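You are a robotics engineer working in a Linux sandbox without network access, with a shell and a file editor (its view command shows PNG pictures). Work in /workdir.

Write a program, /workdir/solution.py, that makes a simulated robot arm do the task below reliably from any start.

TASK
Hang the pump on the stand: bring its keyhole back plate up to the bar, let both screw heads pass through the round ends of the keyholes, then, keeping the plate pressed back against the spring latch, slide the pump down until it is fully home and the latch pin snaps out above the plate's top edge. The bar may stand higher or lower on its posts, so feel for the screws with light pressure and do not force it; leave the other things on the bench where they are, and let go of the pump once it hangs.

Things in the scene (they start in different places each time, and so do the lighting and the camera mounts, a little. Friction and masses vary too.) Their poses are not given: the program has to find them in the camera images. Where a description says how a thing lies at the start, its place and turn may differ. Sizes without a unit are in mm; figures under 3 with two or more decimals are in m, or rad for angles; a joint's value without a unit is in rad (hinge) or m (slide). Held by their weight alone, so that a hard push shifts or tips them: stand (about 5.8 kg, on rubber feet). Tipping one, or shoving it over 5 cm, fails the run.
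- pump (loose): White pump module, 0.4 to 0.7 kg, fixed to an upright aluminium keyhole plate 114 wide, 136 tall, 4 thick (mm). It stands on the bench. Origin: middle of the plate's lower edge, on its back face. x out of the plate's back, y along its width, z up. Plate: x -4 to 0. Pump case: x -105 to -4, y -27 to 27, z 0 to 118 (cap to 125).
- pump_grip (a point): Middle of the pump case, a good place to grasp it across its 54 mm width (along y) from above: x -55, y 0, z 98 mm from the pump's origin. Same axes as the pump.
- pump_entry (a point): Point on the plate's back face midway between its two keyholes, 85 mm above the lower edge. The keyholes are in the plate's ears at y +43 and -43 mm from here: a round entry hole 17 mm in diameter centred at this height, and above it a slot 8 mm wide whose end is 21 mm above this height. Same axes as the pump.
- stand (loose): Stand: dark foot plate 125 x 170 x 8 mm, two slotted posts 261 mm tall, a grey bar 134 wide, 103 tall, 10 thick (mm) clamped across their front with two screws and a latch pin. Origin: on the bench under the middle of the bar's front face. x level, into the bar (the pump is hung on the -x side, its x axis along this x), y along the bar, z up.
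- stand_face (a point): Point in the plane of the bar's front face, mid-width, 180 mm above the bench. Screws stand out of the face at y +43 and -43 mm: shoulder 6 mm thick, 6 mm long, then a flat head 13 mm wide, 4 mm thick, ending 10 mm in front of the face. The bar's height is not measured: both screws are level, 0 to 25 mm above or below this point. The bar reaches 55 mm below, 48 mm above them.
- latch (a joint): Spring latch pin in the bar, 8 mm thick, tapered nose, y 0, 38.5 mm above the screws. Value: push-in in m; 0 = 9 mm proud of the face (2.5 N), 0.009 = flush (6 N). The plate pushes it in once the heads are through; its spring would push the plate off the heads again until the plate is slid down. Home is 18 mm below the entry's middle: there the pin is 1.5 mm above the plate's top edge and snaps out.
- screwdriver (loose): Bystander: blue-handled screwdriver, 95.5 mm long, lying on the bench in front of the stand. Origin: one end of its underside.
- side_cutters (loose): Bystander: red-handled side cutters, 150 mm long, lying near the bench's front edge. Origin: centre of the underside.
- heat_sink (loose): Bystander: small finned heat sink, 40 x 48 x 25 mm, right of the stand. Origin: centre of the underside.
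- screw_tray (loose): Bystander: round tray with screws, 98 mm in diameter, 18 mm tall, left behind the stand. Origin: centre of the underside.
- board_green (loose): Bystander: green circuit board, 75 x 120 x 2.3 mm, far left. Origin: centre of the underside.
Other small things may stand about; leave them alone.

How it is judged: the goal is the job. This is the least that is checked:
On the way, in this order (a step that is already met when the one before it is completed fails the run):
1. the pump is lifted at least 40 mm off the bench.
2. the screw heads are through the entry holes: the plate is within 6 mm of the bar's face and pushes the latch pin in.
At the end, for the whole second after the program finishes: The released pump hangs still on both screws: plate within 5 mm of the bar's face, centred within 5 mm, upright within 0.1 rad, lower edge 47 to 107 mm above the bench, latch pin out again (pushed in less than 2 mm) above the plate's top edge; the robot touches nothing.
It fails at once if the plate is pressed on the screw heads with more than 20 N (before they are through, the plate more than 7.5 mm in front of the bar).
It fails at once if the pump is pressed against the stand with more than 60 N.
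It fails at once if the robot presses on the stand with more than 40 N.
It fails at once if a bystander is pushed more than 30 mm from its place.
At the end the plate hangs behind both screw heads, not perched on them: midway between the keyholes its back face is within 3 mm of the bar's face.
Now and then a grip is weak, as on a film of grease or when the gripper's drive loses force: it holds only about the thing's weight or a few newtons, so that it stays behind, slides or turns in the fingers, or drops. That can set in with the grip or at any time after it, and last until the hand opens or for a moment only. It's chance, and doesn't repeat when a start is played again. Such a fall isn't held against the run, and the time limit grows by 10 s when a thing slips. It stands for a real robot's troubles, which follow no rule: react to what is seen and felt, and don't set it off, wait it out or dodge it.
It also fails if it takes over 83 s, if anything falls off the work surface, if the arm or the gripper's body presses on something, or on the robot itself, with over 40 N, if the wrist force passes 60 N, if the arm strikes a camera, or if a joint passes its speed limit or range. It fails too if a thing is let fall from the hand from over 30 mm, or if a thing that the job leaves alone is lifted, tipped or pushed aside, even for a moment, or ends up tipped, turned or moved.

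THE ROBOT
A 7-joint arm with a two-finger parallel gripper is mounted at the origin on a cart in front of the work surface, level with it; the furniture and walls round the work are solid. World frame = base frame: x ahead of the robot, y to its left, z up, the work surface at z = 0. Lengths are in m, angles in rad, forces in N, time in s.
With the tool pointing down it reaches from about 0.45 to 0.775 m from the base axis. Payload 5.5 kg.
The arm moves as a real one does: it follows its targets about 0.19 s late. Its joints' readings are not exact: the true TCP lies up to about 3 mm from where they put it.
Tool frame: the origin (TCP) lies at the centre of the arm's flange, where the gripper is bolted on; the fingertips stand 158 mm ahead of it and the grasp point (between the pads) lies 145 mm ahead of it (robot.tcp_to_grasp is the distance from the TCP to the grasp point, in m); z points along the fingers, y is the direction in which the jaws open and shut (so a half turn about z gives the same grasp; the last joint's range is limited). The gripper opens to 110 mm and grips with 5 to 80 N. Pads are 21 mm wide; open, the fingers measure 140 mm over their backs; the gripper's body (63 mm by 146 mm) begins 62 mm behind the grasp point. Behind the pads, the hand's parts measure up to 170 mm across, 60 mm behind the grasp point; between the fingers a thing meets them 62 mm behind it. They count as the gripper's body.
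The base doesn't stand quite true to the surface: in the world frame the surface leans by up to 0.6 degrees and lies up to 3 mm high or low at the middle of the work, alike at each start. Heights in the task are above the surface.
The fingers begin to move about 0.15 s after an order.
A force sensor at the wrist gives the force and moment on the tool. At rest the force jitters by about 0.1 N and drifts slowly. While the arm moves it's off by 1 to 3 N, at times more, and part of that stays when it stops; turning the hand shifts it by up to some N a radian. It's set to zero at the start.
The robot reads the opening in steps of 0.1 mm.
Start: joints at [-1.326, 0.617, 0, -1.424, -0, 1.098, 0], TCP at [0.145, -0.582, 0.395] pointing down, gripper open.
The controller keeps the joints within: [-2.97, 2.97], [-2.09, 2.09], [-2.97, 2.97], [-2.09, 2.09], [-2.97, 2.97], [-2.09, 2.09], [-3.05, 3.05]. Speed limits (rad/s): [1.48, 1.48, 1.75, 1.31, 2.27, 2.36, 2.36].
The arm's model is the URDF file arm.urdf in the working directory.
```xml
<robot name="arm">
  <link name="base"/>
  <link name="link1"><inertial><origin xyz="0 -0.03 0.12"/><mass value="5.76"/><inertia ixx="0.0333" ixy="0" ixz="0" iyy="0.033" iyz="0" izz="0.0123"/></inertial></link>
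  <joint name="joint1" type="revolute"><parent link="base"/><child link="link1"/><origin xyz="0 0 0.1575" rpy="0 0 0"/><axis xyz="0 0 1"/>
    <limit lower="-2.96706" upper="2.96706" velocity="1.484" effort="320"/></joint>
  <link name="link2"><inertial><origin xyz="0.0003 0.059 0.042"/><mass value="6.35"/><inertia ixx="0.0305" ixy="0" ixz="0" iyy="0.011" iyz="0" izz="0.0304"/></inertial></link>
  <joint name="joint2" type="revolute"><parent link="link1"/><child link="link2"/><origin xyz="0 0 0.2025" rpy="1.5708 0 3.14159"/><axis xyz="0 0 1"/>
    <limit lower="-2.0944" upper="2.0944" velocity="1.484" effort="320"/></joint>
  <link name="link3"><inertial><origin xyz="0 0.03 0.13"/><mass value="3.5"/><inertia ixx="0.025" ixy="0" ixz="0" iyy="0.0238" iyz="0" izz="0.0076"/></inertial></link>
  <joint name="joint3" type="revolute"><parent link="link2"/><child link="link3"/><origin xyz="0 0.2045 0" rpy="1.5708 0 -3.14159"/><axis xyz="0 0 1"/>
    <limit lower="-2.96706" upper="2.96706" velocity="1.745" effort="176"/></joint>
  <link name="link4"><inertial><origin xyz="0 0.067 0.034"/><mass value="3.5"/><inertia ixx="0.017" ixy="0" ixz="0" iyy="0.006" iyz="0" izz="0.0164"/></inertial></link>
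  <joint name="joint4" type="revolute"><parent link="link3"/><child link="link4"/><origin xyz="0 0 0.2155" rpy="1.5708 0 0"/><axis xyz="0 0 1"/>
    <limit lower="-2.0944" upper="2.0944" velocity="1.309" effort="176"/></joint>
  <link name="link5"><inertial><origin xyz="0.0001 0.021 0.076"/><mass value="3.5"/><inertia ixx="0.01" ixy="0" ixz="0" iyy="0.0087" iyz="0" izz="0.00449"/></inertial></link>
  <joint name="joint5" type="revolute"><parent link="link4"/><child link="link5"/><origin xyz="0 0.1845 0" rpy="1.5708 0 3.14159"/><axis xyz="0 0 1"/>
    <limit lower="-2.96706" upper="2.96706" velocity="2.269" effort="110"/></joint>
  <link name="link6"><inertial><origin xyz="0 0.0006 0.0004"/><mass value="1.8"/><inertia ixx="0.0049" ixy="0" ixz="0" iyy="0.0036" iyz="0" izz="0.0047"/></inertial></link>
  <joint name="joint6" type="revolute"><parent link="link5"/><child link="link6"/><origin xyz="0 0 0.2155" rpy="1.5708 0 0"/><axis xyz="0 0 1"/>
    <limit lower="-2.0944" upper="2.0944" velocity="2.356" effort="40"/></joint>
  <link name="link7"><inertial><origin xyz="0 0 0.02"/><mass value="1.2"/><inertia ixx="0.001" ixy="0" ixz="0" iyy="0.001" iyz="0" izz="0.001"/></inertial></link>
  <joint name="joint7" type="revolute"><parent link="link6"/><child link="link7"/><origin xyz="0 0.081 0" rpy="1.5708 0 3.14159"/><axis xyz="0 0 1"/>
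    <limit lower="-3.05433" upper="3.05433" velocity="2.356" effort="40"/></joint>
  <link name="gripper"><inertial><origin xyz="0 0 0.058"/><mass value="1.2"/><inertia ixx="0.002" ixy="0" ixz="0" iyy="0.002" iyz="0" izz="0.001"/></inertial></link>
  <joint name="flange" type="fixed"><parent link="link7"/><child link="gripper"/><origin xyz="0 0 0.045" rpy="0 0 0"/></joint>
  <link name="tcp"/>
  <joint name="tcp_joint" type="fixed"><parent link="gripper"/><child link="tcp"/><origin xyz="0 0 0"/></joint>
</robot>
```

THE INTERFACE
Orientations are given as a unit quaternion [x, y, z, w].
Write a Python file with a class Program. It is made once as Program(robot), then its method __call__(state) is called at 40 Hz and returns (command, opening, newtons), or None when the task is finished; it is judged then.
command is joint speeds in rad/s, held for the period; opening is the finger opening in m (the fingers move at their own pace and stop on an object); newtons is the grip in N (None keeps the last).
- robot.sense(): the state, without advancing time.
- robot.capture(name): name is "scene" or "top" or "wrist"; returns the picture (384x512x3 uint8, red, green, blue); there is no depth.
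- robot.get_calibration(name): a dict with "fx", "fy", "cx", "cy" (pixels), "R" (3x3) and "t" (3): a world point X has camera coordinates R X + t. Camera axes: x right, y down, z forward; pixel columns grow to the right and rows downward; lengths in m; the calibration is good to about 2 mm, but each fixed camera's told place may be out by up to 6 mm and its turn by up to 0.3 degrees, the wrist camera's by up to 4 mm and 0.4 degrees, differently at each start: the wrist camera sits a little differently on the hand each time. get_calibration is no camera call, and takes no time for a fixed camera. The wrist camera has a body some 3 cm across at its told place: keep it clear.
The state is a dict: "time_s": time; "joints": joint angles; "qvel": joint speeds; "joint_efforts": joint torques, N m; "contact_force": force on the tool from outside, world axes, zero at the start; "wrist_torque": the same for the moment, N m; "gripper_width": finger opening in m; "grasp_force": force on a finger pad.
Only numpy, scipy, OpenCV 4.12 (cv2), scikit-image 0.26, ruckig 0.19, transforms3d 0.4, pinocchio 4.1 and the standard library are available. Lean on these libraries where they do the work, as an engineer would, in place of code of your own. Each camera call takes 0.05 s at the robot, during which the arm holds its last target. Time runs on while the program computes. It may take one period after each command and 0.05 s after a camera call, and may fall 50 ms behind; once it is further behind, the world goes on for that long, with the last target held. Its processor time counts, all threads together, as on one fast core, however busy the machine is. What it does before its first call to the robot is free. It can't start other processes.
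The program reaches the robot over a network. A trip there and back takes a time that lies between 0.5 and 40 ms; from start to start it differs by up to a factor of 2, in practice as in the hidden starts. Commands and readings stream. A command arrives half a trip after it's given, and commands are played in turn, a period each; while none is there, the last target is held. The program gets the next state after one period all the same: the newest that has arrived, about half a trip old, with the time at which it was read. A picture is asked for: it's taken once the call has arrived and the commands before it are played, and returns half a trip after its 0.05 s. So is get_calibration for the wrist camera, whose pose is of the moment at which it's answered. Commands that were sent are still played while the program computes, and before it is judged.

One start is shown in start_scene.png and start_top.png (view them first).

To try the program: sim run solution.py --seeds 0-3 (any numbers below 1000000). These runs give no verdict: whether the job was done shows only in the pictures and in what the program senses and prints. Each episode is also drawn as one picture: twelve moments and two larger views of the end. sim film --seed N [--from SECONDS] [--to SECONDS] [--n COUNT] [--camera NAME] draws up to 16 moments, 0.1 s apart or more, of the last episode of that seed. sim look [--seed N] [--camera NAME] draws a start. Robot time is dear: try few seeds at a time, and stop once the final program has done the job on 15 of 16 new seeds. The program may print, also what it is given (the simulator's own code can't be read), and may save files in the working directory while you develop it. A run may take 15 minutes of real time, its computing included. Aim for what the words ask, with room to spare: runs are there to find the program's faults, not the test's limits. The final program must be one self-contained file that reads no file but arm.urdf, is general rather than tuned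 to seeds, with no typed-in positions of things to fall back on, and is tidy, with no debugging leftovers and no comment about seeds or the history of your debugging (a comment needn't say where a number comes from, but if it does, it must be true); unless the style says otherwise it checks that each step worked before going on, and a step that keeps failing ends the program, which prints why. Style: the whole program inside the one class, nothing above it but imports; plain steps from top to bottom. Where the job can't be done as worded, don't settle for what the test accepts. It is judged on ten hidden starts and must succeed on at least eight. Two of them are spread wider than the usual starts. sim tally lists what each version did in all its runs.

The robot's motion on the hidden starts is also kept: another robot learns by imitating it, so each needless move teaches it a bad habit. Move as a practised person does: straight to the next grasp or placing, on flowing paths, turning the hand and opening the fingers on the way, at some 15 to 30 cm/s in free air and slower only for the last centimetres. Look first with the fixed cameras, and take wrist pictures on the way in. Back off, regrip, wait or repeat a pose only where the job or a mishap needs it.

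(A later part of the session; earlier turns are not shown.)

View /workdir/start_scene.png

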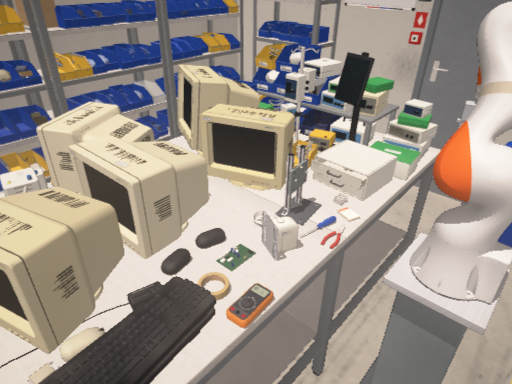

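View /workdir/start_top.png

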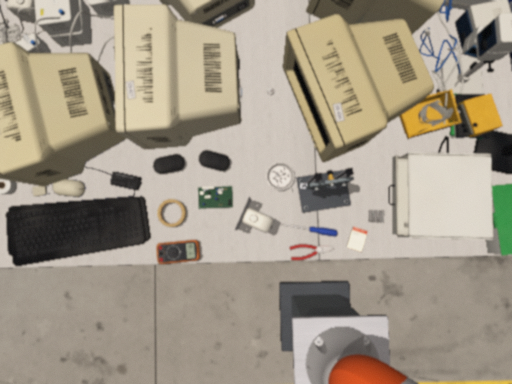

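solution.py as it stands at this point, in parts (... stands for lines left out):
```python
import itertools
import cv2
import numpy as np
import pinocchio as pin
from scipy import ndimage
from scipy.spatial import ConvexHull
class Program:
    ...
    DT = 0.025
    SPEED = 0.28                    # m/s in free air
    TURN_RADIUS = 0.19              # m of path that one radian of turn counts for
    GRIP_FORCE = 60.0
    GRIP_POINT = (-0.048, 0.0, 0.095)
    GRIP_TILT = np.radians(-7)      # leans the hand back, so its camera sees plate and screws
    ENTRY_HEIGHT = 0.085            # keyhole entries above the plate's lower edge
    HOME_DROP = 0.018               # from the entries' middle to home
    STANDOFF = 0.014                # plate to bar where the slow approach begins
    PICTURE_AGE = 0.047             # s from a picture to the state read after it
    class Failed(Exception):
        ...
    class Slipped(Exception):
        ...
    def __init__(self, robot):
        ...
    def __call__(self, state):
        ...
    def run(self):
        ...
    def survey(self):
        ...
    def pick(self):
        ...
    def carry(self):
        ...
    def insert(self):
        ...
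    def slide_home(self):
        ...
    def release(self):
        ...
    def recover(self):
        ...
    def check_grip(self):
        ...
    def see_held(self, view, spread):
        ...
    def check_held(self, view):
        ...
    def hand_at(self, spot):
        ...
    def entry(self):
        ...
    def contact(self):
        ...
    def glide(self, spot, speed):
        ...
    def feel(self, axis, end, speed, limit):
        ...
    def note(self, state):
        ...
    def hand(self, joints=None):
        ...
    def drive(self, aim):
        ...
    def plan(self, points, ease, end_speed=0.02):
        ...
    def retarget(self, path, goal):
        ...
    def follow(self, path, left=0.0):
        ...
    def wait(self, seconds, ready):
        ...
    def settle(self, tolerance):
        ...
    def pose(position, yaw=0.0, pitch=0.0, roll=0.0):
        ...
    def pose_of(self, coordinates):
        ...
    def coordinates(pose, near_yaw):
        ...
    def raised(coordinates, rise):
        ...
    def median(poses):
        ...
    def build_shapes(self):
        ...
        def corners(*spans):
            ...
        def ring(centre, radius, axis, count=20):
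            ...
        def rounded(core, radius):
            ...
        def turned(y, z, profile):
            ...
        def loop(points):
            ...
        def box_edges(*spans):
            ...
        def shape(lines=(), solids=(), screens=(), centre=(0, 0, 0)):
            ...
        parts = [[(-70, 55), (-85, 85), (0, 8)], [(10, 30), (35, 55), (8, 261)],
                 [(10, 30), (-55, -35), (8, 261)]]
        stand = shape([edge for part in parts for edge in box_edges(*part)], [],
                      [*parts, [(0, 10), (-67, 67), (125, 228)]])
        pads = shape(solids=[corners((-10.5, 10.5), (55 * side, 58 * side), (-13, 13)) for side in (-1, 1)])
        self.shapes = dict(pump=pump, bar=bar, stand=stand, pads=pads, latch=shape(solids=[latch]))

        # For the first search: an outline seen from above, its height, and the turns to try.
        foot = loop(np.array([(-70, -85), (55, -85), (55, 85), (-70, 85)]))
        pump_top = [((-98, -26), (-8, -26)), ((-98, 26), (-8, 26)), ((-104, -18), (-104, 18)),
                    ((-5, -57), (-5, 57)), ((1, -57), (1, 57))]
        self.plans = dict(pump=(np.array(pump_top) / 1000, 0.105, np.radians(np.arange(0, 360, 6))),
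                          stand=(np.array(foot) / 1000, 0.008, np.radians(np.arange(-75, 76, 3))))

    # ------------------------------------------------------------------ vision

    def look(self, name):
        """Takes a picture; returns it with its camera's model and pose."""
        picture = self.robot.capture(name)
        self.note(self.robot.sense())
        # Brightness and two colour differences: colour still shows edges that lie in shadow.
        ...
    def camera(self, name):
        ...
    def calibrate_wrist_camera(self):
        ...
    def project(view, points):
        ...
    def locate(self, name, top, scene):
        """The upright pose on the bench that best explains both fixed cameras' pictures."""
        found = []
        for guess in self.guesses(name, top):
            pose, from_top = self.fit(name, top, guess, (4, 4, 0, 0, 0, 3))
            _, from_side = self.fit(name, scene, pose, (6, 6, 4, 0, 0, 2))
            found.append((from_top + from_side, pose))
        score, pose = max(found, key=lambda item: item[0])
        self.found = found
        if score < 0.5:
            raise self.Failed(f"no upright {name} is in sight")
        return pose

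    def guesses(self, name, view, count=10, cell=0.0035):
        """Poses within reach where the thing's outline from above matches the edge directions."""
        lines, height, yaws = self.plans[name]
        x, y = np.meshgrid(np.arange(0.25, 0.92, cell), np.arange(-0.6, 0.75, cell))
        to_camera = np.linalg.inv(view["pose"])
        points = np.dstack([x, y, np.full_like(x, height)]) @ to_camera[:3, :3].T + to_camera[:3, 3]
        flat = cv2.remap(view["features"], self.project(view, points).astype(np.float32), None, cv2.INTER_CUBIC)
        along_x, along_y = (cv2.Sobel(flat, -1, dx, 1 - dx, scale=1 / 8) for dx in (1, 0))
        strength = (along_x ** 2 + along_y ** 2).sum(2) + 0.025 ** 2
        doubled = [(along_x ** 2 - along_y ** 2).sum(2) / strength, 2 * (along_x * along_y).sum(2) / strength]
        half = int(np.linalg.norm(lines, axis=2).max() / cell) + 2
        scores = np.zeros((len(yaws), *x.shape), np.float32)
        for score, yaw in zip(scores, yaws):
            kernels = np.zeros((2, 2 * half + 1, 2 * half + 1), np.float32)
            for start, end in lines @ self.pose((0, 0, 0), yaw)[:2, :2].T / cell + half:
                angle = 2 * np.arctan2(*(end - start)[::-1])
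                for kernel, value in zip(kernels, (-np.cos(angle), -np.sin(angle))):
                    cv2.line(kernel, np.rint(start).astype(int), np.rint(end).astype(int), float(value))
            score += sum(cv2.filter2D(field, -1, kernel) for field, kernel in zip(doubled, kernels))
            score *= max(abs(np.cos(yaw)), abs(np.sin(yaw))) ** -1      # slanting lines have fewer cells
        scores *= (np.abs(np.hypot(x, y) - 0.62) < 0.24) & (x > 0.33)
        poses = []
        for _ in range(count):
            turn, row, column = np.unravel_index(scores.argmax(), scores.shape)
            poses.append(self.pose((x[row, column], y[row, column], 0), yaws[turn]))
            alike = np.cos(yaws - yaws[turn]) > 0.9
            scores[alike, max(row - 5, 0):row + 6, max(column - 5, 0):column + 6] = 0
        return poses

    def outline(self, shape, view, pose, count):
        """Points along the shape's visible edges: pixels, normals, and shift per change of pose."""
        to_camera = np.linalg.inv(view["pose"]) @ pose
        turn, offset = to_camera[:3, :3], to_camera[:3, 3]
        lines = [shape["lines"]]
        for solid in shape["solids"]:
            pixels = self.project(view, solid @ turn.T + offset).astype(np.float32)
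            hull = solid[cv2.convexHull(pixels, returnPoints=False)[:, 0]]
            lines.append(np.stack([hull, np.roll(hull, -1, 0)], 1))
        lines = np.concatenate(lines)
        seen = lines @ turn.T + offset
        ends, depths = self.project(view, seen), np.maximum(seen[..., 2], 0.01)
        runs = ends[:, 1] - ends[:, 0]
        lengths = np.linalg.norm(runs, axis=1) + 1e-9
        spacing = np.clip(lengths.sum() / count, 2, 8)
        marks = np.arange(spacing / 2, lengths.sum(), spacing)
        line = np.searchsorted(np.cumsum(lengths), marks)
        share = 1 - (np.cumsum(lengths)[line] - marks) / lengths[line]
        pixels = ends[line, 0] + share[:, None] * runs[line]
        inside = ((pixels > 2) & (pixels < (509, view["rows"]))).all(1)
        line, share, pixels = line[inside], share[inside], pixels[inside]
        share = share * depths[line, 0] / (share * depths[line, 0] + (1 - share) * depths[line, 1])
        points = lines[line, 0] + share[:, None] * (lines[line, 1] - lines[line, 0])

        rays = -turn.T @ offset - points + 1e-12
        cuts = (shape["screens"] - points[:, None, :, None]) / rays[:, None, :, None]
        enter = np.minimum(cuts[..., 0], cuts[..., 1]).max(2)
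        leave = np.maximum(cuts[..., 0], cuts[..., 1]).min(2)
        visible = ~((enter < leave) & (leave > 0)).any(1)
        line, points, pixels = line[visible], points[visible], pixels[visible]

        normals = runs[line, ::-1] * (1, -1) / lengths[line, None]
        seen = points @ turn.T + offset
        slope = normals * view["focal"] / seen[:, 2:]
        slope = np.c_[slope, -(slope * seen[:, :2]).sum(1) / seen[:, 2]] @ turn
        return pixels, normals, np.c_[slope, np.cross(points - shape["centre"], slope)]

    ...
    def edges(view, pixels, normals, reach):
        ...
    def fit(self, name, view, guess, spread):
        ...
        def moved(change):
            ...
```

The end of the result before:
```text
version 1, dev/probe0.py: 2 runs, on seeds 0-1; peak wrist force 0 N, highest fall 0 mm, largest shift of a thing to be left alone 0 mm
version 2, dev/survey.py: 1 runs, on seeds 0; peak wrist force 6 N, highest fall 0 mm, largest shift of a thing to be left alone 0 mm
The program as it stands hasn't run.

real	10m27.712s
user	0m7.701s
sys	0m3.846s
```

```bash
cd /workdir; cat > dev/mkcal.py <<'E'
import cv2,numpy as np,pickle
from scipy.spatial.transform import Rotation as Ro
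S0=pickle.load(open('dev/s_0.pkl','rb')); S1=pickle.load(open('dev/s_1.pkl','rb'))
sift=cv2.SIFT_create(contrastThreshold=.02); out={}
for n in ['top','scene']:
    im0,c=S0[n]; K=np.array([[c['fx'],0,c['cx']],[0,c['fy'],c['cy']],[0,0,1]])
    m=np.zeros((384,512),np.uint8)
    if n=='top': m[60:270]=1
    else: m[90:,:440]=1
    k0,d0=sift.detectAndCompute(cv2.cvtColor(im0,cv2.COLOR_RGB2GRAY),m)
    for s in range(60):
        im=cv2.imread(f'dev/looks/{n}_{s}.png')[:,:,::-1].copy()
        k,d=sift.detectAndCompute(cv2.cvtColor(im,cv2.COLOR_RGB2GRAY),None)
        M=[a for a,b in cv2.BFMatcher().knnMatch(d0,d,2) if a.distance<.8*b.distance]
        a=np.array([k0[x.queryIdx].pt for x in M]);b=np.array([k[x.trainIdx].pt for x in M])
        H,ok=cv2.findHomography(a,b,cv2.RANSAC,2.5); ok=ok[:,0]>0
        u=lambda p:(lambda r:r/np.linalg.norm(r,axis=1,keepdims=True))(np.c_[p,np.ones(len(p))]@np.linalg.inv(K).T)
        R=Ro.align_vectors(u(b[ok]),u(a[ok]))[0].as_matrix()
        cc=dict(c,R=R@c['R'],t=R@c['t']); out.setdefault(s,{})[n]=(im,cc)
        if s==1:
            for q in (cc,S1[n][1]): p=K@(q['R']@[.55,.25,.1]+q['t']); print(n,p/p[2],ok.sum())
pickle.dump(out,open('dev/looks.pkl','wb'))
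E
python dev/mkcal.py
cat > dev/t4.py <<'E'
import sys,pickle,time; sys.path.insert(0,'.')
import numpy as np,cv2
from solution import Program
np.set_printoptions(precision=3,suppress=True,linewidth=200)
L=pickle.load(open('dev/looks.pkl','rb'))
class R:
    tcp_to_grasp=.145
    def sense(s): return dict(joints=np.array([-1.326, 0.617, 0, -1.424, -0, 1.098, 0]),time_s=0)
    def capture(s,n): return s.d[n][0]
    def get_calibration(s,n): return s.d[n][1]
def draw(p,view,items,k=3):
    im=cv2.resize(view['picture'][:,:,::-1],None,fx=k,fy=k,interpolation=cv2.INTER_CUBIC)
    for m,T in items:
        for q in p.outline(p.shapes[m],view,T,400)[0]: cv2.circle(im,tuple(((q+.5)*k-.5).round().astype(int).tolist()),1,(0,0,255),-1)
    return im
if __name__=='__main__':
  r=R(); p=Program(r); tiles=[]
  for s in L:
    r.d=L[s]; top,sc=p.look('top'),p.look('scene'); it=[]; line=f'{s:2d}'; t=time.process_time()
    for n in ('pump','stand'):
        try: T=p.locate(n,top,sc)
        except p.Failed: T=max(p.found,key=lambda a:a[0])[1]
        it.append((n,T)); c=p.coordinates(T,0); b=max(a[0] for a in p.found)
        far=[np.linalg.norm(a[1][:3,3]-T[:3,3])>.02 or abs(p.coordinates(a[1],c[3])[3]-c[3])>.2 for a in p.found]
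        o=max([a[0] for a,f in zip(p.found,far) if f]+[0])
        line+=f' | {n} {c[0]:.3f} {c[1]:.3f} {np.degrees(c[3]):5.0f} best {b:.2f} other {o:.2f} rank {far.index(False)}'
    t=time.process_time()-t
    seen,_=p.fit('stand',sc,T,(8,8,5,0,0,1)); bar,q=p.fit('bar',sc,seen@p.pose((0,0,.18)),(1,1,15,0,0,0))
    print(line,f'h {(np.linalg.inv(seen)@bar)[2,3]:.3f} {q:.2f} t {t:.2f}')
    tiles.append(np.hstack([draw(p,top,it,2)[290:530,360:760],draw(p,sc,[('bar',bar)],2)[270:510,480:680]]))
  for k in range(3): cv2.imwrite(f'dev/a{k}.png',np.vstack([np.hstack(tiles[i:i+3]) for i in range(k*21,min(60,k*21+21),3)]))
E
OMP_NUM_THREADS=1 python dev/t4.py
```

```text
top [256.21583181 189.69377243   1.        ] 581
top [261.65259401 200.55129874   1.        ] 581
scene [275.63211363 205.54262216   1.        ] 902
scene [260.18339769 205.90942869   1.        ] 902
 0 | pump 0.548 0.345   -29 best 0.69 other 0.50 rank 0 | stand 0.576 0.136   -14 best 1.00 other 0.70 rank 0 h 0.201 0.34 t 4.82
 1 | pump 0.407 0.248  -130 best 0.95 other 0.54 rank 0 | stand 0.625 0.198    13 best 0.98 other 0.53 rank 0 h 0.163 0.28 t 4.80
 2 | pump 0.510 0.380   -80 best 0.78 other 0.47 rank 3 | stand 0.558 0.037   -12 best 0.92 other 0.58 rank 0 h 0.205 0.25 t 4.75
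 3 | pump 0.422 0.284  -163 best 0.95 other 0.49 rank 0 | stand 0.560 0.102     2 best 0.93 other 0.54 rank 0 h 0.172 0.35 t 4.81
 4 | pump 0.504 0.336    -7 best 0.84 other 0.48 rank 0 | stand 0.615 0.117   -12 best 0.93 other 0.68 rank 0 h 0.203 0.34 t 4.75
 5 | pump 0.454 0.377  -110 best 0.99 other 0.50 rank 0 | stand 0.598 0.044    -6 best 0.86 other 0.57 rank 0 h 0.177 0.30 t 4.77
 6 | pump 0.492 0.315    56 best 0.91 other 0.51 rank 0 | stand 0.583 0.127    -3 best 0.83 other 0.57 rank 0 h 0.158 0.31 t 4.74
 7 | pump 0.462 0.313  -138 best 0.74 other 0.57 rank 0 | stand 0.591 0.130    -8 best 0.94 other 0.52 rank 0 h 0.207 0.26 t 4.75
 8 | pump 0.510 0.342   -17 best 0.89 other 0.45 rank 0 | stand 0.547 0.040     8 best 0.86 other 0.60 rank 0 h 0.168 0.20 t 4.74
 9 | pump 0.517 0.382     1 best 0.84 other 0.47 rank 0 | stand 0.554 0.149     8 best 0.94 other 0.72 rank 0 h 0.173 0.32 t 4.80
10 | pump 0.477 0.375   -18 best 0.86 other 0.45 rank 0 | stand 0.575 0.038   -10 best 0.82 other 0.58 rank 0 h 0.164 0.29 t 4.75
11 | pump 0.460 0.355  -131 best 0.73 other 0.56 rank 0 | stand 0.592 0.117   -13 best 1.00 other 0.58 rank 0 h 0.188 0.36 t 4.76
12 | pump 0.411 0.259   177 best 0.96 other 0.65 rank 0 | stand 0.604 0.136    -9 best 0.84 other 0.59 rank 0 h 0.179 0.34 t 4.75
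13 | pump 0.524 0.394    -5 best 0.75 other 0.60 rank 0 | stand 0.602 0.176    -7 best 1.00 other 0.79 rank 0 h 0.182 0.32 t 4.84
14 | pump 0.557 0.372    96 best 0.83 other 0.47 rank 0 | stand 0.601 -0.049    11 best 1.01 other 0.76 rank 0 h 0.170 0.22 t 4.89
15 | pump 0.487 0.421   151 best 0.76 other 0.47 rank 0 | stand 0.555 0.066   -13 best 0.94 other 0.57 rank 0 h 0.176 0.34 t 5.09
16 | pump 0.485 0.328  -120 best 1.00 other 0.51 rank 0 | stand 0.526 0.168    -5 best 0.90 other 0.54 rank 0 h 0.190 0.34 t 5.02
17 | pump 0.474 0.258  -106 best 0.86 other 0.48 rank 0 | stand 0.577 0.116    -4 best 1.00 other 0.71 rank 0 h 0.186 0.35 t 5.53
18 | pump 0.526 0.280    46 best 1.05 other 0.43 rank 0 | stand 0.569 0.047   -12 best 0.81 other 0.58 rank 0 h 0.191 0.28 t 5.01
19 | pump 0.484 0.344    -5 best 0.81 other 0.55 rank 1 | stand 0.648 0.221   -12 best 0.92 other 0.67 rank 0 h 0.177 0.38 t 6.03
20 | pump 0.687 -0.002  -162 best 0.49 other 0.46 rank 6 | stand 0.588 0.071     0 best 0.90 other 0.65 rank 0 h 0.198 0.30 t 4.97
21 | pump 0.488 0.390     4 best 0.89 other 0.54 rank 0 | stand 0.624 0.163   -12 best 0.84 other 0.50 rank 0 h 0.166 0.38 t 5.03
22 | pump 0.558 0.414    46 best 0.95 other 0.50 rank 0 | stand 0.598 0.001     4 best 0.79 other 0.55 rank 0 h 0.177 0.25 t 5.87
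23 | pump 0.846 0.052   110 best 0.47 other 0.46 rank 8 | stand 0.579 0.061   -11 best 0.86 other 0.48 rank 0 h 0.184 0.36 t 5.00
24 | pump 0.518 0.226  -101 best 0.90 other 0.53 rank 0 | stand 0.563 0.088     0 best 0.93 other 0.66 rank 0 h 0.160 0.22 t 4.89
25 | pump 0.476 0.288    -7 best 0.69 other 0.53 rank 6 | stand 0.565 0.119    -4 best 0.87 other 0.48 rank 0 h 0.189 0.28 t 4.87
26 | pump 0.567 0.355    -7 best 0.85 other 0.47 rank 0 | stand 0.598 0.064     6 best 0.94 other 0.72 rank 0 h 0.180 0.21 t 4.91
27 | pump 0.484 0.322    87 best 0.93 other 0.50 rank 6 | stand 0.540 0.101    -5 best 0.80 other 0.57 rank 0 h 0.191 0.29 t 4.81
28 | pump 0.453 0.276    91 best 0.73 other 0.50 rank 6 | stand 0.605 0.074   -13 best 0.89 other 0.50 rank 0 h 0.163 0.37 t 4.84
29 | pump 0.462 0.307    20 best 0.72 other 0.61 rank 0 | stand 0.541 0.070    -7 best 0.89 other 0.51 rank 0 h 0.195 0.28 t 4.74
30 | pump 0.854 0.042   111 best 0.68 other 0.57 rank 2 | stand 0.614 0.167     3 best 0.85 other 0.53 rank 0 h 0.184 0.30 t 5.04
31 | pump 0.542 0.460    24 best 0.87 other 0.44 rank 0 | stand 0.599 0.048    -0 best 0.91 other 0.47 rank 0 h 0.172 0.22 t 5.10
32 | pump 0.560 0.393    55 best 0.87 other 0.50 rank 0 | stand 0.602 0.084    -5 best 0.94 other 0.49 rank 0 h 0.178 0.30 t 4.76
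33 | pump 0.537 0.264  -109 best 0.65 other 0.53 rank 0 | stand 0.597 0.130    -7 best 0.81 other 0.46 rank 0 h 0.196 0.30 t 4.76
34 | pump 0.493 0.356    92 best 0.98 other 0.49 rank 6 | stand 0.546 0.131     4 best 0.94 other 0.60 rank 0 h 0.204 0.30 t 4.77
35 | pump 0.528 0.374   -79 best 0.89 other 0.60 rank 0 | stand 0.629 0.147    13 best 0.95 other 0.56 rank 0 h 0.151 0.20 t 4.76
36 | pump 0.491 0.318  -118 best 0.85 other 0.42 rank 0 | stand 0.540 0.045    -3 best 0.97 other 0.74 rank 0 h 0.168 0.25 t 4.65
37 | pump 0.506 0.177   -90 best 0.88 other 0.44 rank 1 | stand 0.568 0.018     6 best 0.81 other 0.56 rank 0 h 0.168 0.24 t 4.81
38 | pump 0.521 0.327   -52 best 0.83 other 0.56 rank 0 | stand 0.603 0.141     4 best 0.88 other 0.56 rank 0 h 0.174 0.24 t 4.69
39 | pump 0.510 0.485    91 best 0.97 other 0.58 rank 0 | stand 0.601 0.158    -5 best 0.94 other 0.70 rank 0 h 0.183 0.29 t 4.78
40 | pump 0.485 0.259   -43 best 0.86 other 0.47 rank 0 | stand 0.549 0.022   -12 best 0.96 other 0.59 rank 0 h 0.168 0.28 t 4.78
41 | pump 0.493 0.350   -21 best 1.00 other 0.50 rank 0 | stand 0.610 0.084     9 best 0.95 other 0.48 rank 0 h 0.199 0.16 t 5.09
42 | pump 0.482 0.308  -102 best 0.71 other 0.49 rank 1 | stand 0.562 0.085     5 best 0.92 other 0.74 rank 0 h 0.183 0.30 t 5.01
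43 | pump 0.475 0.317    76 best 1.00 other 0.50 rank 0 | stand 0.584 0.092     9 best 0.81 other 0.59 rank 0 h 0.175 0.24 t 4.93
44 | pump 0.484 0.386    -2 best 0.86 other 0.55 rank 0 | stand 0.586 0.049    13 best 0.93 other 0.72 rank 0 h 0.193 0.21 t 4.82
45 | pump 0.467 0.336    23 best 0.57 other 0.45 rank 0 | stand 0.568 0.048     9 best 0.93 other 0.54 rank 0 h 0.196 0.23 t 5.07
46 | pump 0.511 0.249   179 best 0.74 other 0.49 rank 0 | stand 0.583 0.033     4 best 0.85 other 0.53 rank 0 h 0.160 0.24 t 5.05
47 | pump 0.501 0.291   -54 best 1.02 other 0.46 rank 0 | stand 0.581 0.016   -11 best 0.95 other 0.64 rank 0 h 0.171 0.35 t 4.74
48 | pump 0.514 0.279  -128 best 0.83 other 0.45 rank 0 | stand 0.569 0.083     6 best 0.86 other 0.66 rank 0 h 0.191 0.29 t 4.81
49 | pump 0.510 0.364   152 best 0.72 other 0.52 rank 0 | stand 0.572 0.128     4 best 0.90 other 0.59 rank 0 h 0.158 0.35 t 4.83
50 | pump 0.541 0.280    20 best 0.72 other 0.50 rank 0 | stand 0.578 0.110    13 best 0.81 other 0.53 rank 0 h 0.184 0.24 t 4.81
51 | pump 0.504 0.280   -53 best 0.87 other 0.45 rank 2 | stand 0.592 0.033    -8 best 0.90 other 0.53 rank 0 h 0.166 0.27 t 4.84
52 | pump 0.497 0.409    78 best 0.73 other 0.49 rank 0 | stand 0.538 0.049   -14 best 0.97 other 0.66 rank 0 h 0.180 0.32 t 4.72
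53 | pump 0.533 0.380    28 best 0.80 other 0.50 rank 0 | stand 0.595 0.026    12 best 0.88 other 0.69 rank 0 h 0.196 0.19 t 4.82
54 | pump 0.477 0.451   145 best 0.83 other 0.56 rank 0 | stand 0.597 0.099     2 best 0.93 other 0.45 rank 0 h 0.194 0.23 t 4.85
55 | pump 0.482 0.308   -97 best 0.93 other 0.52 rank 0 | stand 0.608 0.065    -7 best 0.93 other 0.48 rank 0 h 0.184 0.30 t 4.76
56 | pump 0.524 0.350   -32 best 0.80 other 0.51 rank 1 | stand 0.599 0.052     6 best 0.92 other 0.57 rank 0 h 0.175 0.27 t 4.72
57 | pump 0.511 0.354    73 best 1.02 other 0.48 rank 0 | stand 0.545 0.086    -4 best 0.88 other 0.50 rank 0 h 0.161 0.27 t 4.69
58 | pump 0.568 0.360    -4 best 0.76 other 0.48 rank 4 | stand 0.605 0.130    -8 best 0.86 other 0.54 rank 0 h 0.201 0.31 t 4.76
59 | pump 0.422 0.239  -144 best 1.00 other 0.45 rank 0 | stand 0.635 0.220    -4 best 0.86 other 0.55 rank 0 h 0.168 0.25 t 4.75
```

```bash
cd /workdir; cat > dev/t5.py <<'E'
from t4 import *
import cProfile
r=R(); p=Program(r); r.d=L[0]; top,sc=p.look('top'),p.look('scene')
cProfile.run("p.locate('pump',top,sc)",'dev/prof'); import pstats; pstats.Stats('dev/prof').sort_stats('tottime').print_stats(8)
t=[np.vstack([cv2.resize(L[s][n][0][y:y+110,x:x+110,::-1],None,fx=3,fy=3,interpolation=cv2.INTER_CUBIC) for n,x,y in (('top',180,160),('scene',200,180))]) for s in (20,23,30,25,27,28,34,45,58,33)]
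cv2.imwrite('dev/a.png',np.vstack([np.hstack(t[:5]),np.hstack(t[5:])]))
E
OMP_NUM_THREADS=1 python dev/t5.py
```

View /workdir/dev/a.png

```text
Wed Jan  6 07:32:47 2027    dev/prof

         36711 function calls (36709 primitive calls) in 2.749 seconds

   Ordered by: internal time
   List reduced from 186 to 8 due to restriction <8>

   ncalls  tottime  percall  cumtime  percall filename:lineno(function)
      120    2.405    0.020    2.405    0.020 {filter2D}
        1    0.142    0.142    2.606    2.606 /workdir/solution.py:470(guesses)
       20    0.024    0.001    0.142    0.007 /workdir/solution.py:553(fit)
       60    0.019    0.000    0.052    0.001 /workdir/solution.py:499(outline)
     1305    0.018    0.000    0.018    0.000 {method 'reduce' of 'numpy.ufunc' objects}
       10    0.014    0.001    0.014    0.001 {method 'argmax' of 'numpy.ndarray' objects}
       60    0.014    0.000    2.420    0.040 {built-in method builtins.sum}
      181    0.010    0.000    0.010    0.000 {remap}
```

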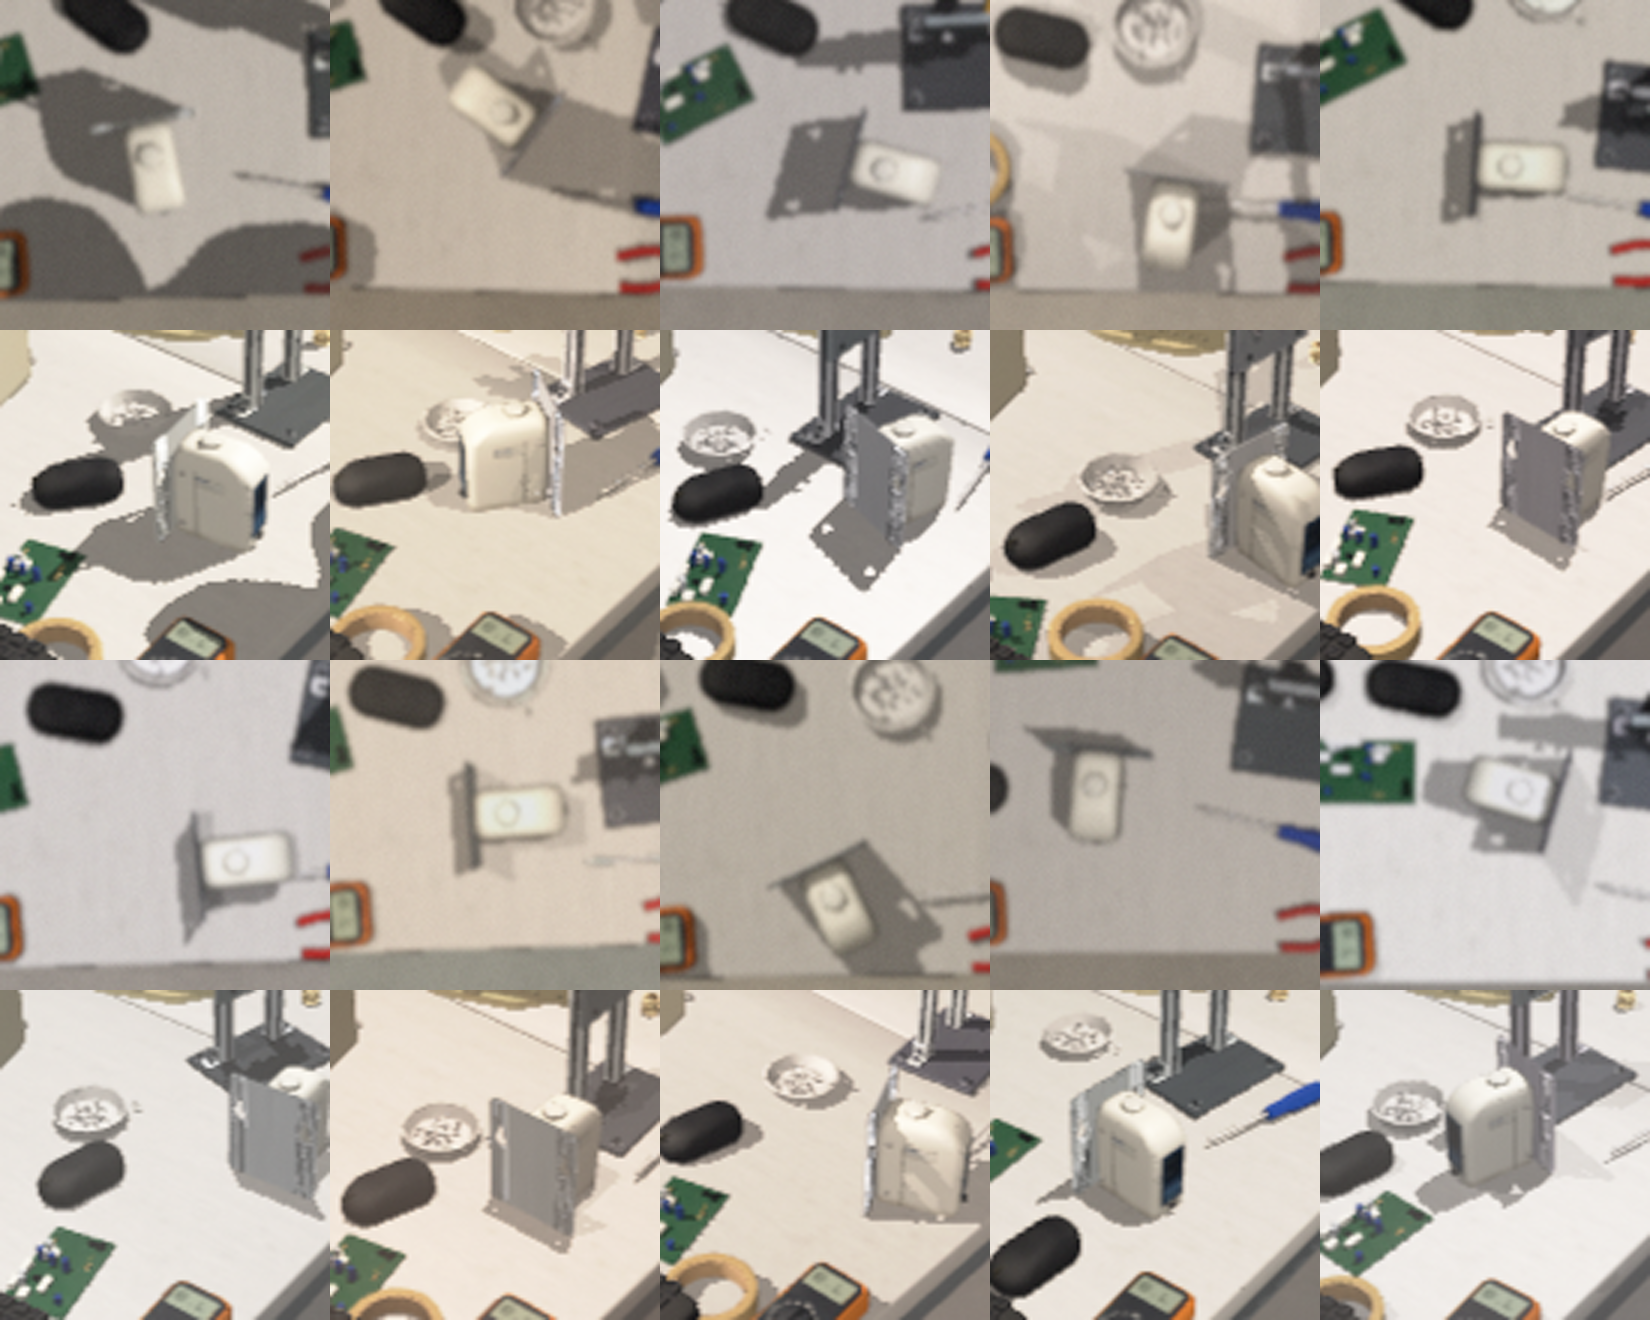

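```bash
cd /workdir; python - <<'E'
s=open('solution.py').read()
a=s.index("        # For the first search:"); b=s.index("    # ------------------------------------------------------------------ vision")
s=s[:a]+'''        # From above, the pump's case is a bright rectangle and the stand's foot a dark one.
        self.rectangles = dict(pump=dict(centre=(-0.054, 0, 0.105), half=(0.047, 0.023), sign=1),
                               stand=dict(centre=(-0.0075, 0, 0.008), half=(0.0625, 0.085), sign=-1))

'''+s[b:]
a=s.index("    def guesses("); b=s.index("    def outline(")
s=s[:a]+'''    def guesses(self, name, view, count, cell=0.0035, margin=32):
        """Poses within reach at which the picture shows the thing's rectangle, either way round."""
        centre, half, sign = self.rectangles[name].values()
        x, y = np.meshgrid(np.arange(0.22, 0.95, cell), np.arange(-0.65, 0.8, cell))
        to_camera = np.linalg.inv(view["pose"])
        points = np.dstack([x, y, np.full_like(x, centre[2])]) @ to_camera[:3, :3].T + to_camera[:3, 3]
        flat = cv2.remap(view["features"], self.project(view, points).astype(np.float32), None, cv2.INTER_CUBIC)
        slope = np.dstack([cv2.Sobel(flat[..., 0], -1, dx, 1 - dx, scale=sign / 8) for dx in (1, 0)])
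        slope /= np.sqrt((slope ** 2).sum(2, keepdims=True) + 0.025 ** 2)
        slope = cv2.GaussianBlur(slope, None, 0.7)

        def inner(grid, shift=(0, 0)):
            column, row = np.rint(shift).astype(int) + margin
            return grid[row:row + len(grid) - 2 * margin, column:column + grid.shape[1] - 2 * margin]

        yaws = np.radians(np.arange(-90, 90, 5))
        scores = np.ones((len(yaws), *inner(x).shape), np.float32)
        for score, yaw in zip(scores, yaws):
            axes = self.pose((0, 0, 0), yaw)[:2, :2].T
            for axis, side in itertools.product((0, 1), (-1, 1)):
                inwards = cv2.transform(slope, -side * axes[None, axis])
                shifts = [(side * half[axis] * axes[axis] + share * half[1 - axis] * axes[1 - axis]) / cell
                          for share in np.linspace(-0.8, 0.8, 9)]
                score *= np.maximum(sum(inner(inwards, shift) for shift in shifts), 1)
        x, y = inner(x), inner(y)
        scores *= np.abs(np.hypot(x, y) - 0.62) < 0.24
        poses = []
        for _ in range(count):
            turn, row, column = np.unravel_index(scores.argmax(), scores.shape)
            for yaw in (yaws[turn], yaws[turn] + np.pi):
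                poses.append(self.pose((x[row, column], y[row, column], centre[2]), yaw) @ self.pose(np.negative(centre)))
            scores[:, max(row - 5, 0):row + 6, max(column - 5, 0):column + 6] = 0
        return poses

'''+s[b:]
s=s.replace("self.guesses(name, top):","self.guesses(name, top, 4):")
open('solution.py','w').write(s)
E
sed -i "s/for n in ('pump','stand'):/for n in ('pump','stand'):\n        t0=time.process_time()/" dev/t4.py; OMP_NUM_THREADS=1 python dev/t4.py
```

```text
 0 | pump 0.545 0.371   -30 best 0.78 other 0.34 rank 0 | stand 0.576 0.136   -14 best 0.98 other 0.66 rank 0 h 0.201 0.29 t 0.46
 1 | pump 0.406 0.248  -130 best 0.92 other 0.54 rank 1 | stand 0.625 0.198    13 best 0.98 other 0.66 rank 0 h 0.163 0.28 t 0.48
 2 | pump 0.508 0.380   -80 best 0.74 other 0.41 rank 0 | stand 0.558 0.037   -12 best 0.93 other 0.68 rank 0 h 0.205 0.25 t 0.44
 3 | pump 0.413 0.587  -179 best 0.39 other 0.33 rank 1 | stand 0.560 0.102     2 best 0.92 other 0.61 rank 0 h 0.171 0.34 t 0.45
 4 | pump 0.701 -0.328    86 best 0.37 other 0.37 rank 4 | stand 0.615 0.117   -12 best 0.94 other 0.68 rank 0 h 0.203 0.32 t 0.43
 5 | pump 0.587 -0.439    85 best 0.39 other 0.38 rank 0 | stand 0.598 0.044    -5 best 0.86 other 0.69 rank 0 h 0.177 0.29 t 0.43
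 6 | pump 0.373 -0.436   -91 best 0.37 other 0.34 rank 2 | stand 0.583 0.127    -4 best 0.84 other 0.53 rank 0 h 0.158 0.31 t 0.43
 7 | pump 0.408 0.564  -175 best 0.38 other 0.36 rank 5 | stand 0.591 0.130    -8 best 0.94 other 0.60 rank 0 h 0.207 0.26 t 0.45
 8 | pump 0.374 -0.436   -92 best 0.39 other 0.31 rank 4 | stand 0.547 0.040     8 best 0.87 other 0.63 rank 0 h 0.169 0.18 t 0.44
 9 | pump 0.517 0.381     1 best 0.84 other 0.42 rank 2 | stand 0.554 0.149     8 best 0.92 other 0.64 rank 0 h 0.173 0.32 t 0.43
10 | pump 0.477 0.377   -17 best 0.87 other 0.46 rank 6 | stand 0.575 0.038   -10 best 0.82 other 0.62 rank 0 h 0.164 0.29 t 0.44
11 | pump 0.461 0.354  -130 best 0.74 other 0.47 rank 1 | stand 0.592 0.117   -13 best 1.00 other 0.70 rank 0 h 0.188 0.36 t 0.44
12 | pump 0.380 -0.434   -89 best 0.34 other 0.33 rank 2 | stand 0.604 0.136    -9 best 0.85 other 0.56 rank 0 h 0.180 0.31 t 0.51
13 | pump 0.513 0.398    -3 best 0.79 other 0.40 rank 0 | stand 0.602 0.176    -7 best 0.99 other 0.77 rank 0 h 0.183 0.34 t 0.44
14 | pump 0.562 0.373    92 best 0.80 other 0.45 rank 1 | stand 0.601 -0.049    11 best 1.01 other 0.74 rank 0 h 0.170 0.21 t 0.44
15 | pump 0.486 0.417   151 best 0.88 other 0.46 rank 5 | stand 0.555 0.066   -13 best 0.94 other 0.64 rank 0 h 0.176 0.35 t 0.44
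16 | pump 0.504 0.087    89 best 0.52 other 0.37 rank 7 | stand 0.526 0.167    -5 best 0.91 other 0.61 rank 0 h 0.190 0.33 t 0.43
17 | pump 0.469 0.259  -111 best 0.76 other 0.39 rank 1 | stand 0.577 0.116    -4 best 0.99 other 0.71 rank 0 h 0.186 0.35 t 0.44
18 | pump 0.547 0.307    48 best 0.62 other 0.36 rank 0 | stand 0.569 0.047   -12 best 0.81 other 0.53 rank 0 h 0.191 0.28 t 0.44
19 | pump 0.376 -0.434   -91 best 0.34 other 0.33 rank 0 | stand 0.648 0.221   -13 best 0.92 other 0.67 rank 0 h 0.177 0.41 t 0.43
20 | pump 0.538 0.334    15 best 0.53 other 0.47 rank 0 | stand 0.588 0.071     0 best 0.90 other 0.71 rank 0 h 0.198 0.30 t 0.44
21 | pump 0.379 -0.434   -92 best 0.39 other 0.30 rank 3 | stand 0.624 0.163   -12 best 0.84 other 0.55 rank 0 h 0.166 0.37 t 0.44
22 | pump 0.559 0.413    45 best 0.92 other 0.57 rank 0 | stand 0.598 0.001     4 best 0.79 other 0.58 rank 0 h 0.177 0.27 t 0.45
23 | pump 0.512 0.265  -123 best 0.65 other 0.43 rank 1 | stand 0.579 0.061   -11 best 0.85 other 0.54 rank 0 h 0.183 0.38 t 0.46
24 | pump 0.700 -0.325    87 best 0.28 other 0.24 rank 0 | stand 0.563 0.088     0 best 0.93 other 0.66 rank 0 h 0.159 0.24 t 0.44
25 | pump 0.463 0.056   -94 best 0.33 other 0.28 rank 1 | stand 0.566 0.119    -3 best 0.88 other 0.56 rank 0 h 0.188 0.29 t 0.47
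26 | pump 0.373 -0.440   -91 best 0.35 other 0.33 rank 2 | stand 0.598 0.064     6 best 0.93 other 0.72 rank 0 h 0.180 0.21 t 0.45
27 | pump 0.382 -0.432   -90 best 0.35 other 0.31 rank 2 | stand 0.540 0.101    -5 best 0.80 other 0.61 rank 0 h 0.192 0.30 t 0.46
28 | pump 0.451 0.277    92 best 0.74 other 0.45 rank 1 | stand 0.605 0.074   -13 best 0.88 other 0.58 rank 0 h 0.164 0.35 t 0.45
29 | pump 0.413 0.588  -179 best 0.41 other 0.37 rank 3 | stand 0.541 0.070    -7 best 0.90 other 0.62 rank 0 h 0.195 0.29 t 0.47
30 | pump 0.489 0.306    75 best 0.66 other 0.44 rank 2 | stand 0.614 0.168     3 best 0.86 other 0.56 rank 0 h 0.184 0.31 t 0.45
31 | pump 0.541 0.460    24 best 0.88 other 0.54 rank 0 | stand 0.599 0.048    -0 best 0.90 other 0.57 rank 0 h 0.172 0.22 t 0.46
32 | pump 0.701 -0.321    87 best 0.34 other 0.32 rank 2 | stand 0.602 0.084    -5 best 0.94 other 0.69 rank 0 h 0.179 0.29 t 0.45
33 | pump 0.379 -0.440   -86 best 0.35 other 0.34 rank 2 | stand 0.597 0.130    -7 best 0.81 other 0.53 rank 0 h 0.196 0.29 t 0.44
34 | pump 0.493 0.355    92 best 0.98 other 0.48 rank 1 | stand 0.546 0.131     4 best 0.94 other 0.69 rank 0 h 0.204 0.31 t 0.45
35 | pump 0.412 0.566  -179 best 0.38 other 0.35 rank 5 | stand 0.630 0.146    13 best 0.95 other 0.64 rank 0 h 0.149 0.21 t 0.45
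36 | pump 0.371 -0.439   -92 best 0.38 other 0.33 rank 0 | stand 0.540 0.045    -3 best 0.97 other 0.73 rank 0 h 0.168 0.22 t 0.45
37 | pump 0.702 -0.319    87 best 0.31 other 0.29 rank 4 | stand 0.568 0.018     5 best 0.80 other 0.54 rank 0 h 0.169 0.25 t 0.42
38 | pump 0.698 -0.333    89 best 0.39 other 0.38 rank 1 | stand 0.603 0.141     4 best 0.88 other 0.61 rank 0 h 0.174 0.25 t 0.45
39 | pump 0.509 0.485    92 best 0.96 other 0.62 rank 1 | stand 0.601 0.158    -5 best 0.93 other 0.65 rank 0 h 0.182 0.29 t 0.45
40 | pump 0.473 0.267   -45 best 0.89 other 0.44 rank 0 | stand 0.549 0.022   -12 best 0.96 other 0.56 rank 0 h 0.168 0.27 t 0.49
41 | pump 0.412 0.592   178 best 0.36 other 0.25 rank 5 | stand 0.610 0.085     9 best 0.95 other 0.70 rank 0 h 0.200 0.16 t 0.47
42 | pump 0.501 0.308   -90 best 0.63 other 0.33 rank 4 | stand 0.562 0.086     5 best 0.93 other 0.74 rank 0 h 0.183 0.30 t 0.49
43 | pump 0.701 -0.320    87 best 0.31 other 0.30 rank 4 | stand 0.584 0.092     9 best 0.79 other 0.59 rank 0 h 0.175 0.25 t 0.45
44 | pump 0.484 0.387    -2 best 0.86 other 0.39 rank 0 | stand 0.586 0.049    13 best 0.93 other 0.60 rank 0 h 0.193 0.20 t 0.48
45 | pump 0.436 0.618   110 best 0.27 other 0.26 rank 1 | stand 0.568 0.048     9 best 0.92 other 0.58 rank 0 h 0.196 0.24 t 0.47
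46 | pump 0.516 0.249   179 best 0.82 other 0.44 rank 1 | stand 0.583 0.033     4 best 0.86 other 0.61 rank 0 h 0.160 0.24 t 0.45
47 | pump 0.368 -0.449   -91 best 0.35 other 0.35 rank 4 | stand 0.581 0.016   -11 best 0.95 other 0.66 rank 0 h 0.171 0.35 t 0.44
48 | pump 0.381 -0.431   -91 best 0.33 other 0.28 rank 4 | stand 0.569 0.083     6 best 0.85 other 0.66 rank 0 h 0.190 0.28 t 0.45
49 | pump 0.505 0.353   155 best 0.78 other 0.41 rank 7 | stand 0.572 0.129     3 best 0.90 other 0.66 rank 0 h 0.158 0.35 t 0.44
50 | pump 0.383 -0.431   -89 best 0.34 other 0.32 rank 6 | stand 0.578 0.110    13 best 0.81 other 0.55 rank 0 h 0.184 0.25 t 0.47
51 | pump 0.372 -0.440   -91 best 0.37 other 0.30 rank 4 | stand 0.592 0.033    -8 best 0.89 other 0.57 rank 0 h 0.166 0.27 t 0.46
52 | pump 0.492 0.409    84 best 0.66 other 0.45 rank 5 | stand 0.538 0.049   -14 best 0.98 other 0.61 rank 0 h 0.181 0.33 t 0.43
53 | pump 0.533 0.379    28 best 0.81 other 0.64 rank 0 | stand 0.595 0.026    12 best 0.88 other 0.70 rank 0 h 0.197 0.19 t 0.43
54 | pump 0.378 -0.431   -91 best 0.38 other 0.28 rank 0 | stand 0.597 0.099     2 best 0.93 other 0.67 rank 0 h 0.195 0.29 t 0.45
55 | pump 0.700 -0.323    86 best 0.35 other 0.34 rank 4 | stand 0.608 0.065    -8 best 0.93 other 0.58 rank 0 h 0.184 0.30 t 0.45
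56 | pump 0.413 0.585  -179 best 0.34 other 0.21 rank 5 | stand 0.599 0.052     6 best 0.92 other 0.62 rank 0 h 0.175 0.27 t 0.48
57 | pump 0.699 -0.324    86 best 0.33 other 0.33 rank 4 | stand 0.545 0.086    -4 best 0.87 other 0.63 rank 0 h 0.162 0.31 t 0.53
58 | pump 0.568 0.363    -2 best 0.76 other 0.39 rank 0 | stand 0.605 0.130    -8 best 0.86 other 0.55 rank 0 h 0.201 0.32 t 0.44
59 | pump 0.377 -0.433   -92 best 0.31 other 0.24 rank 4 | stand 0.635 0.220    -4 best 0.87 other 0.55 rank 0 h 0.168 0.24 t 0.45
```

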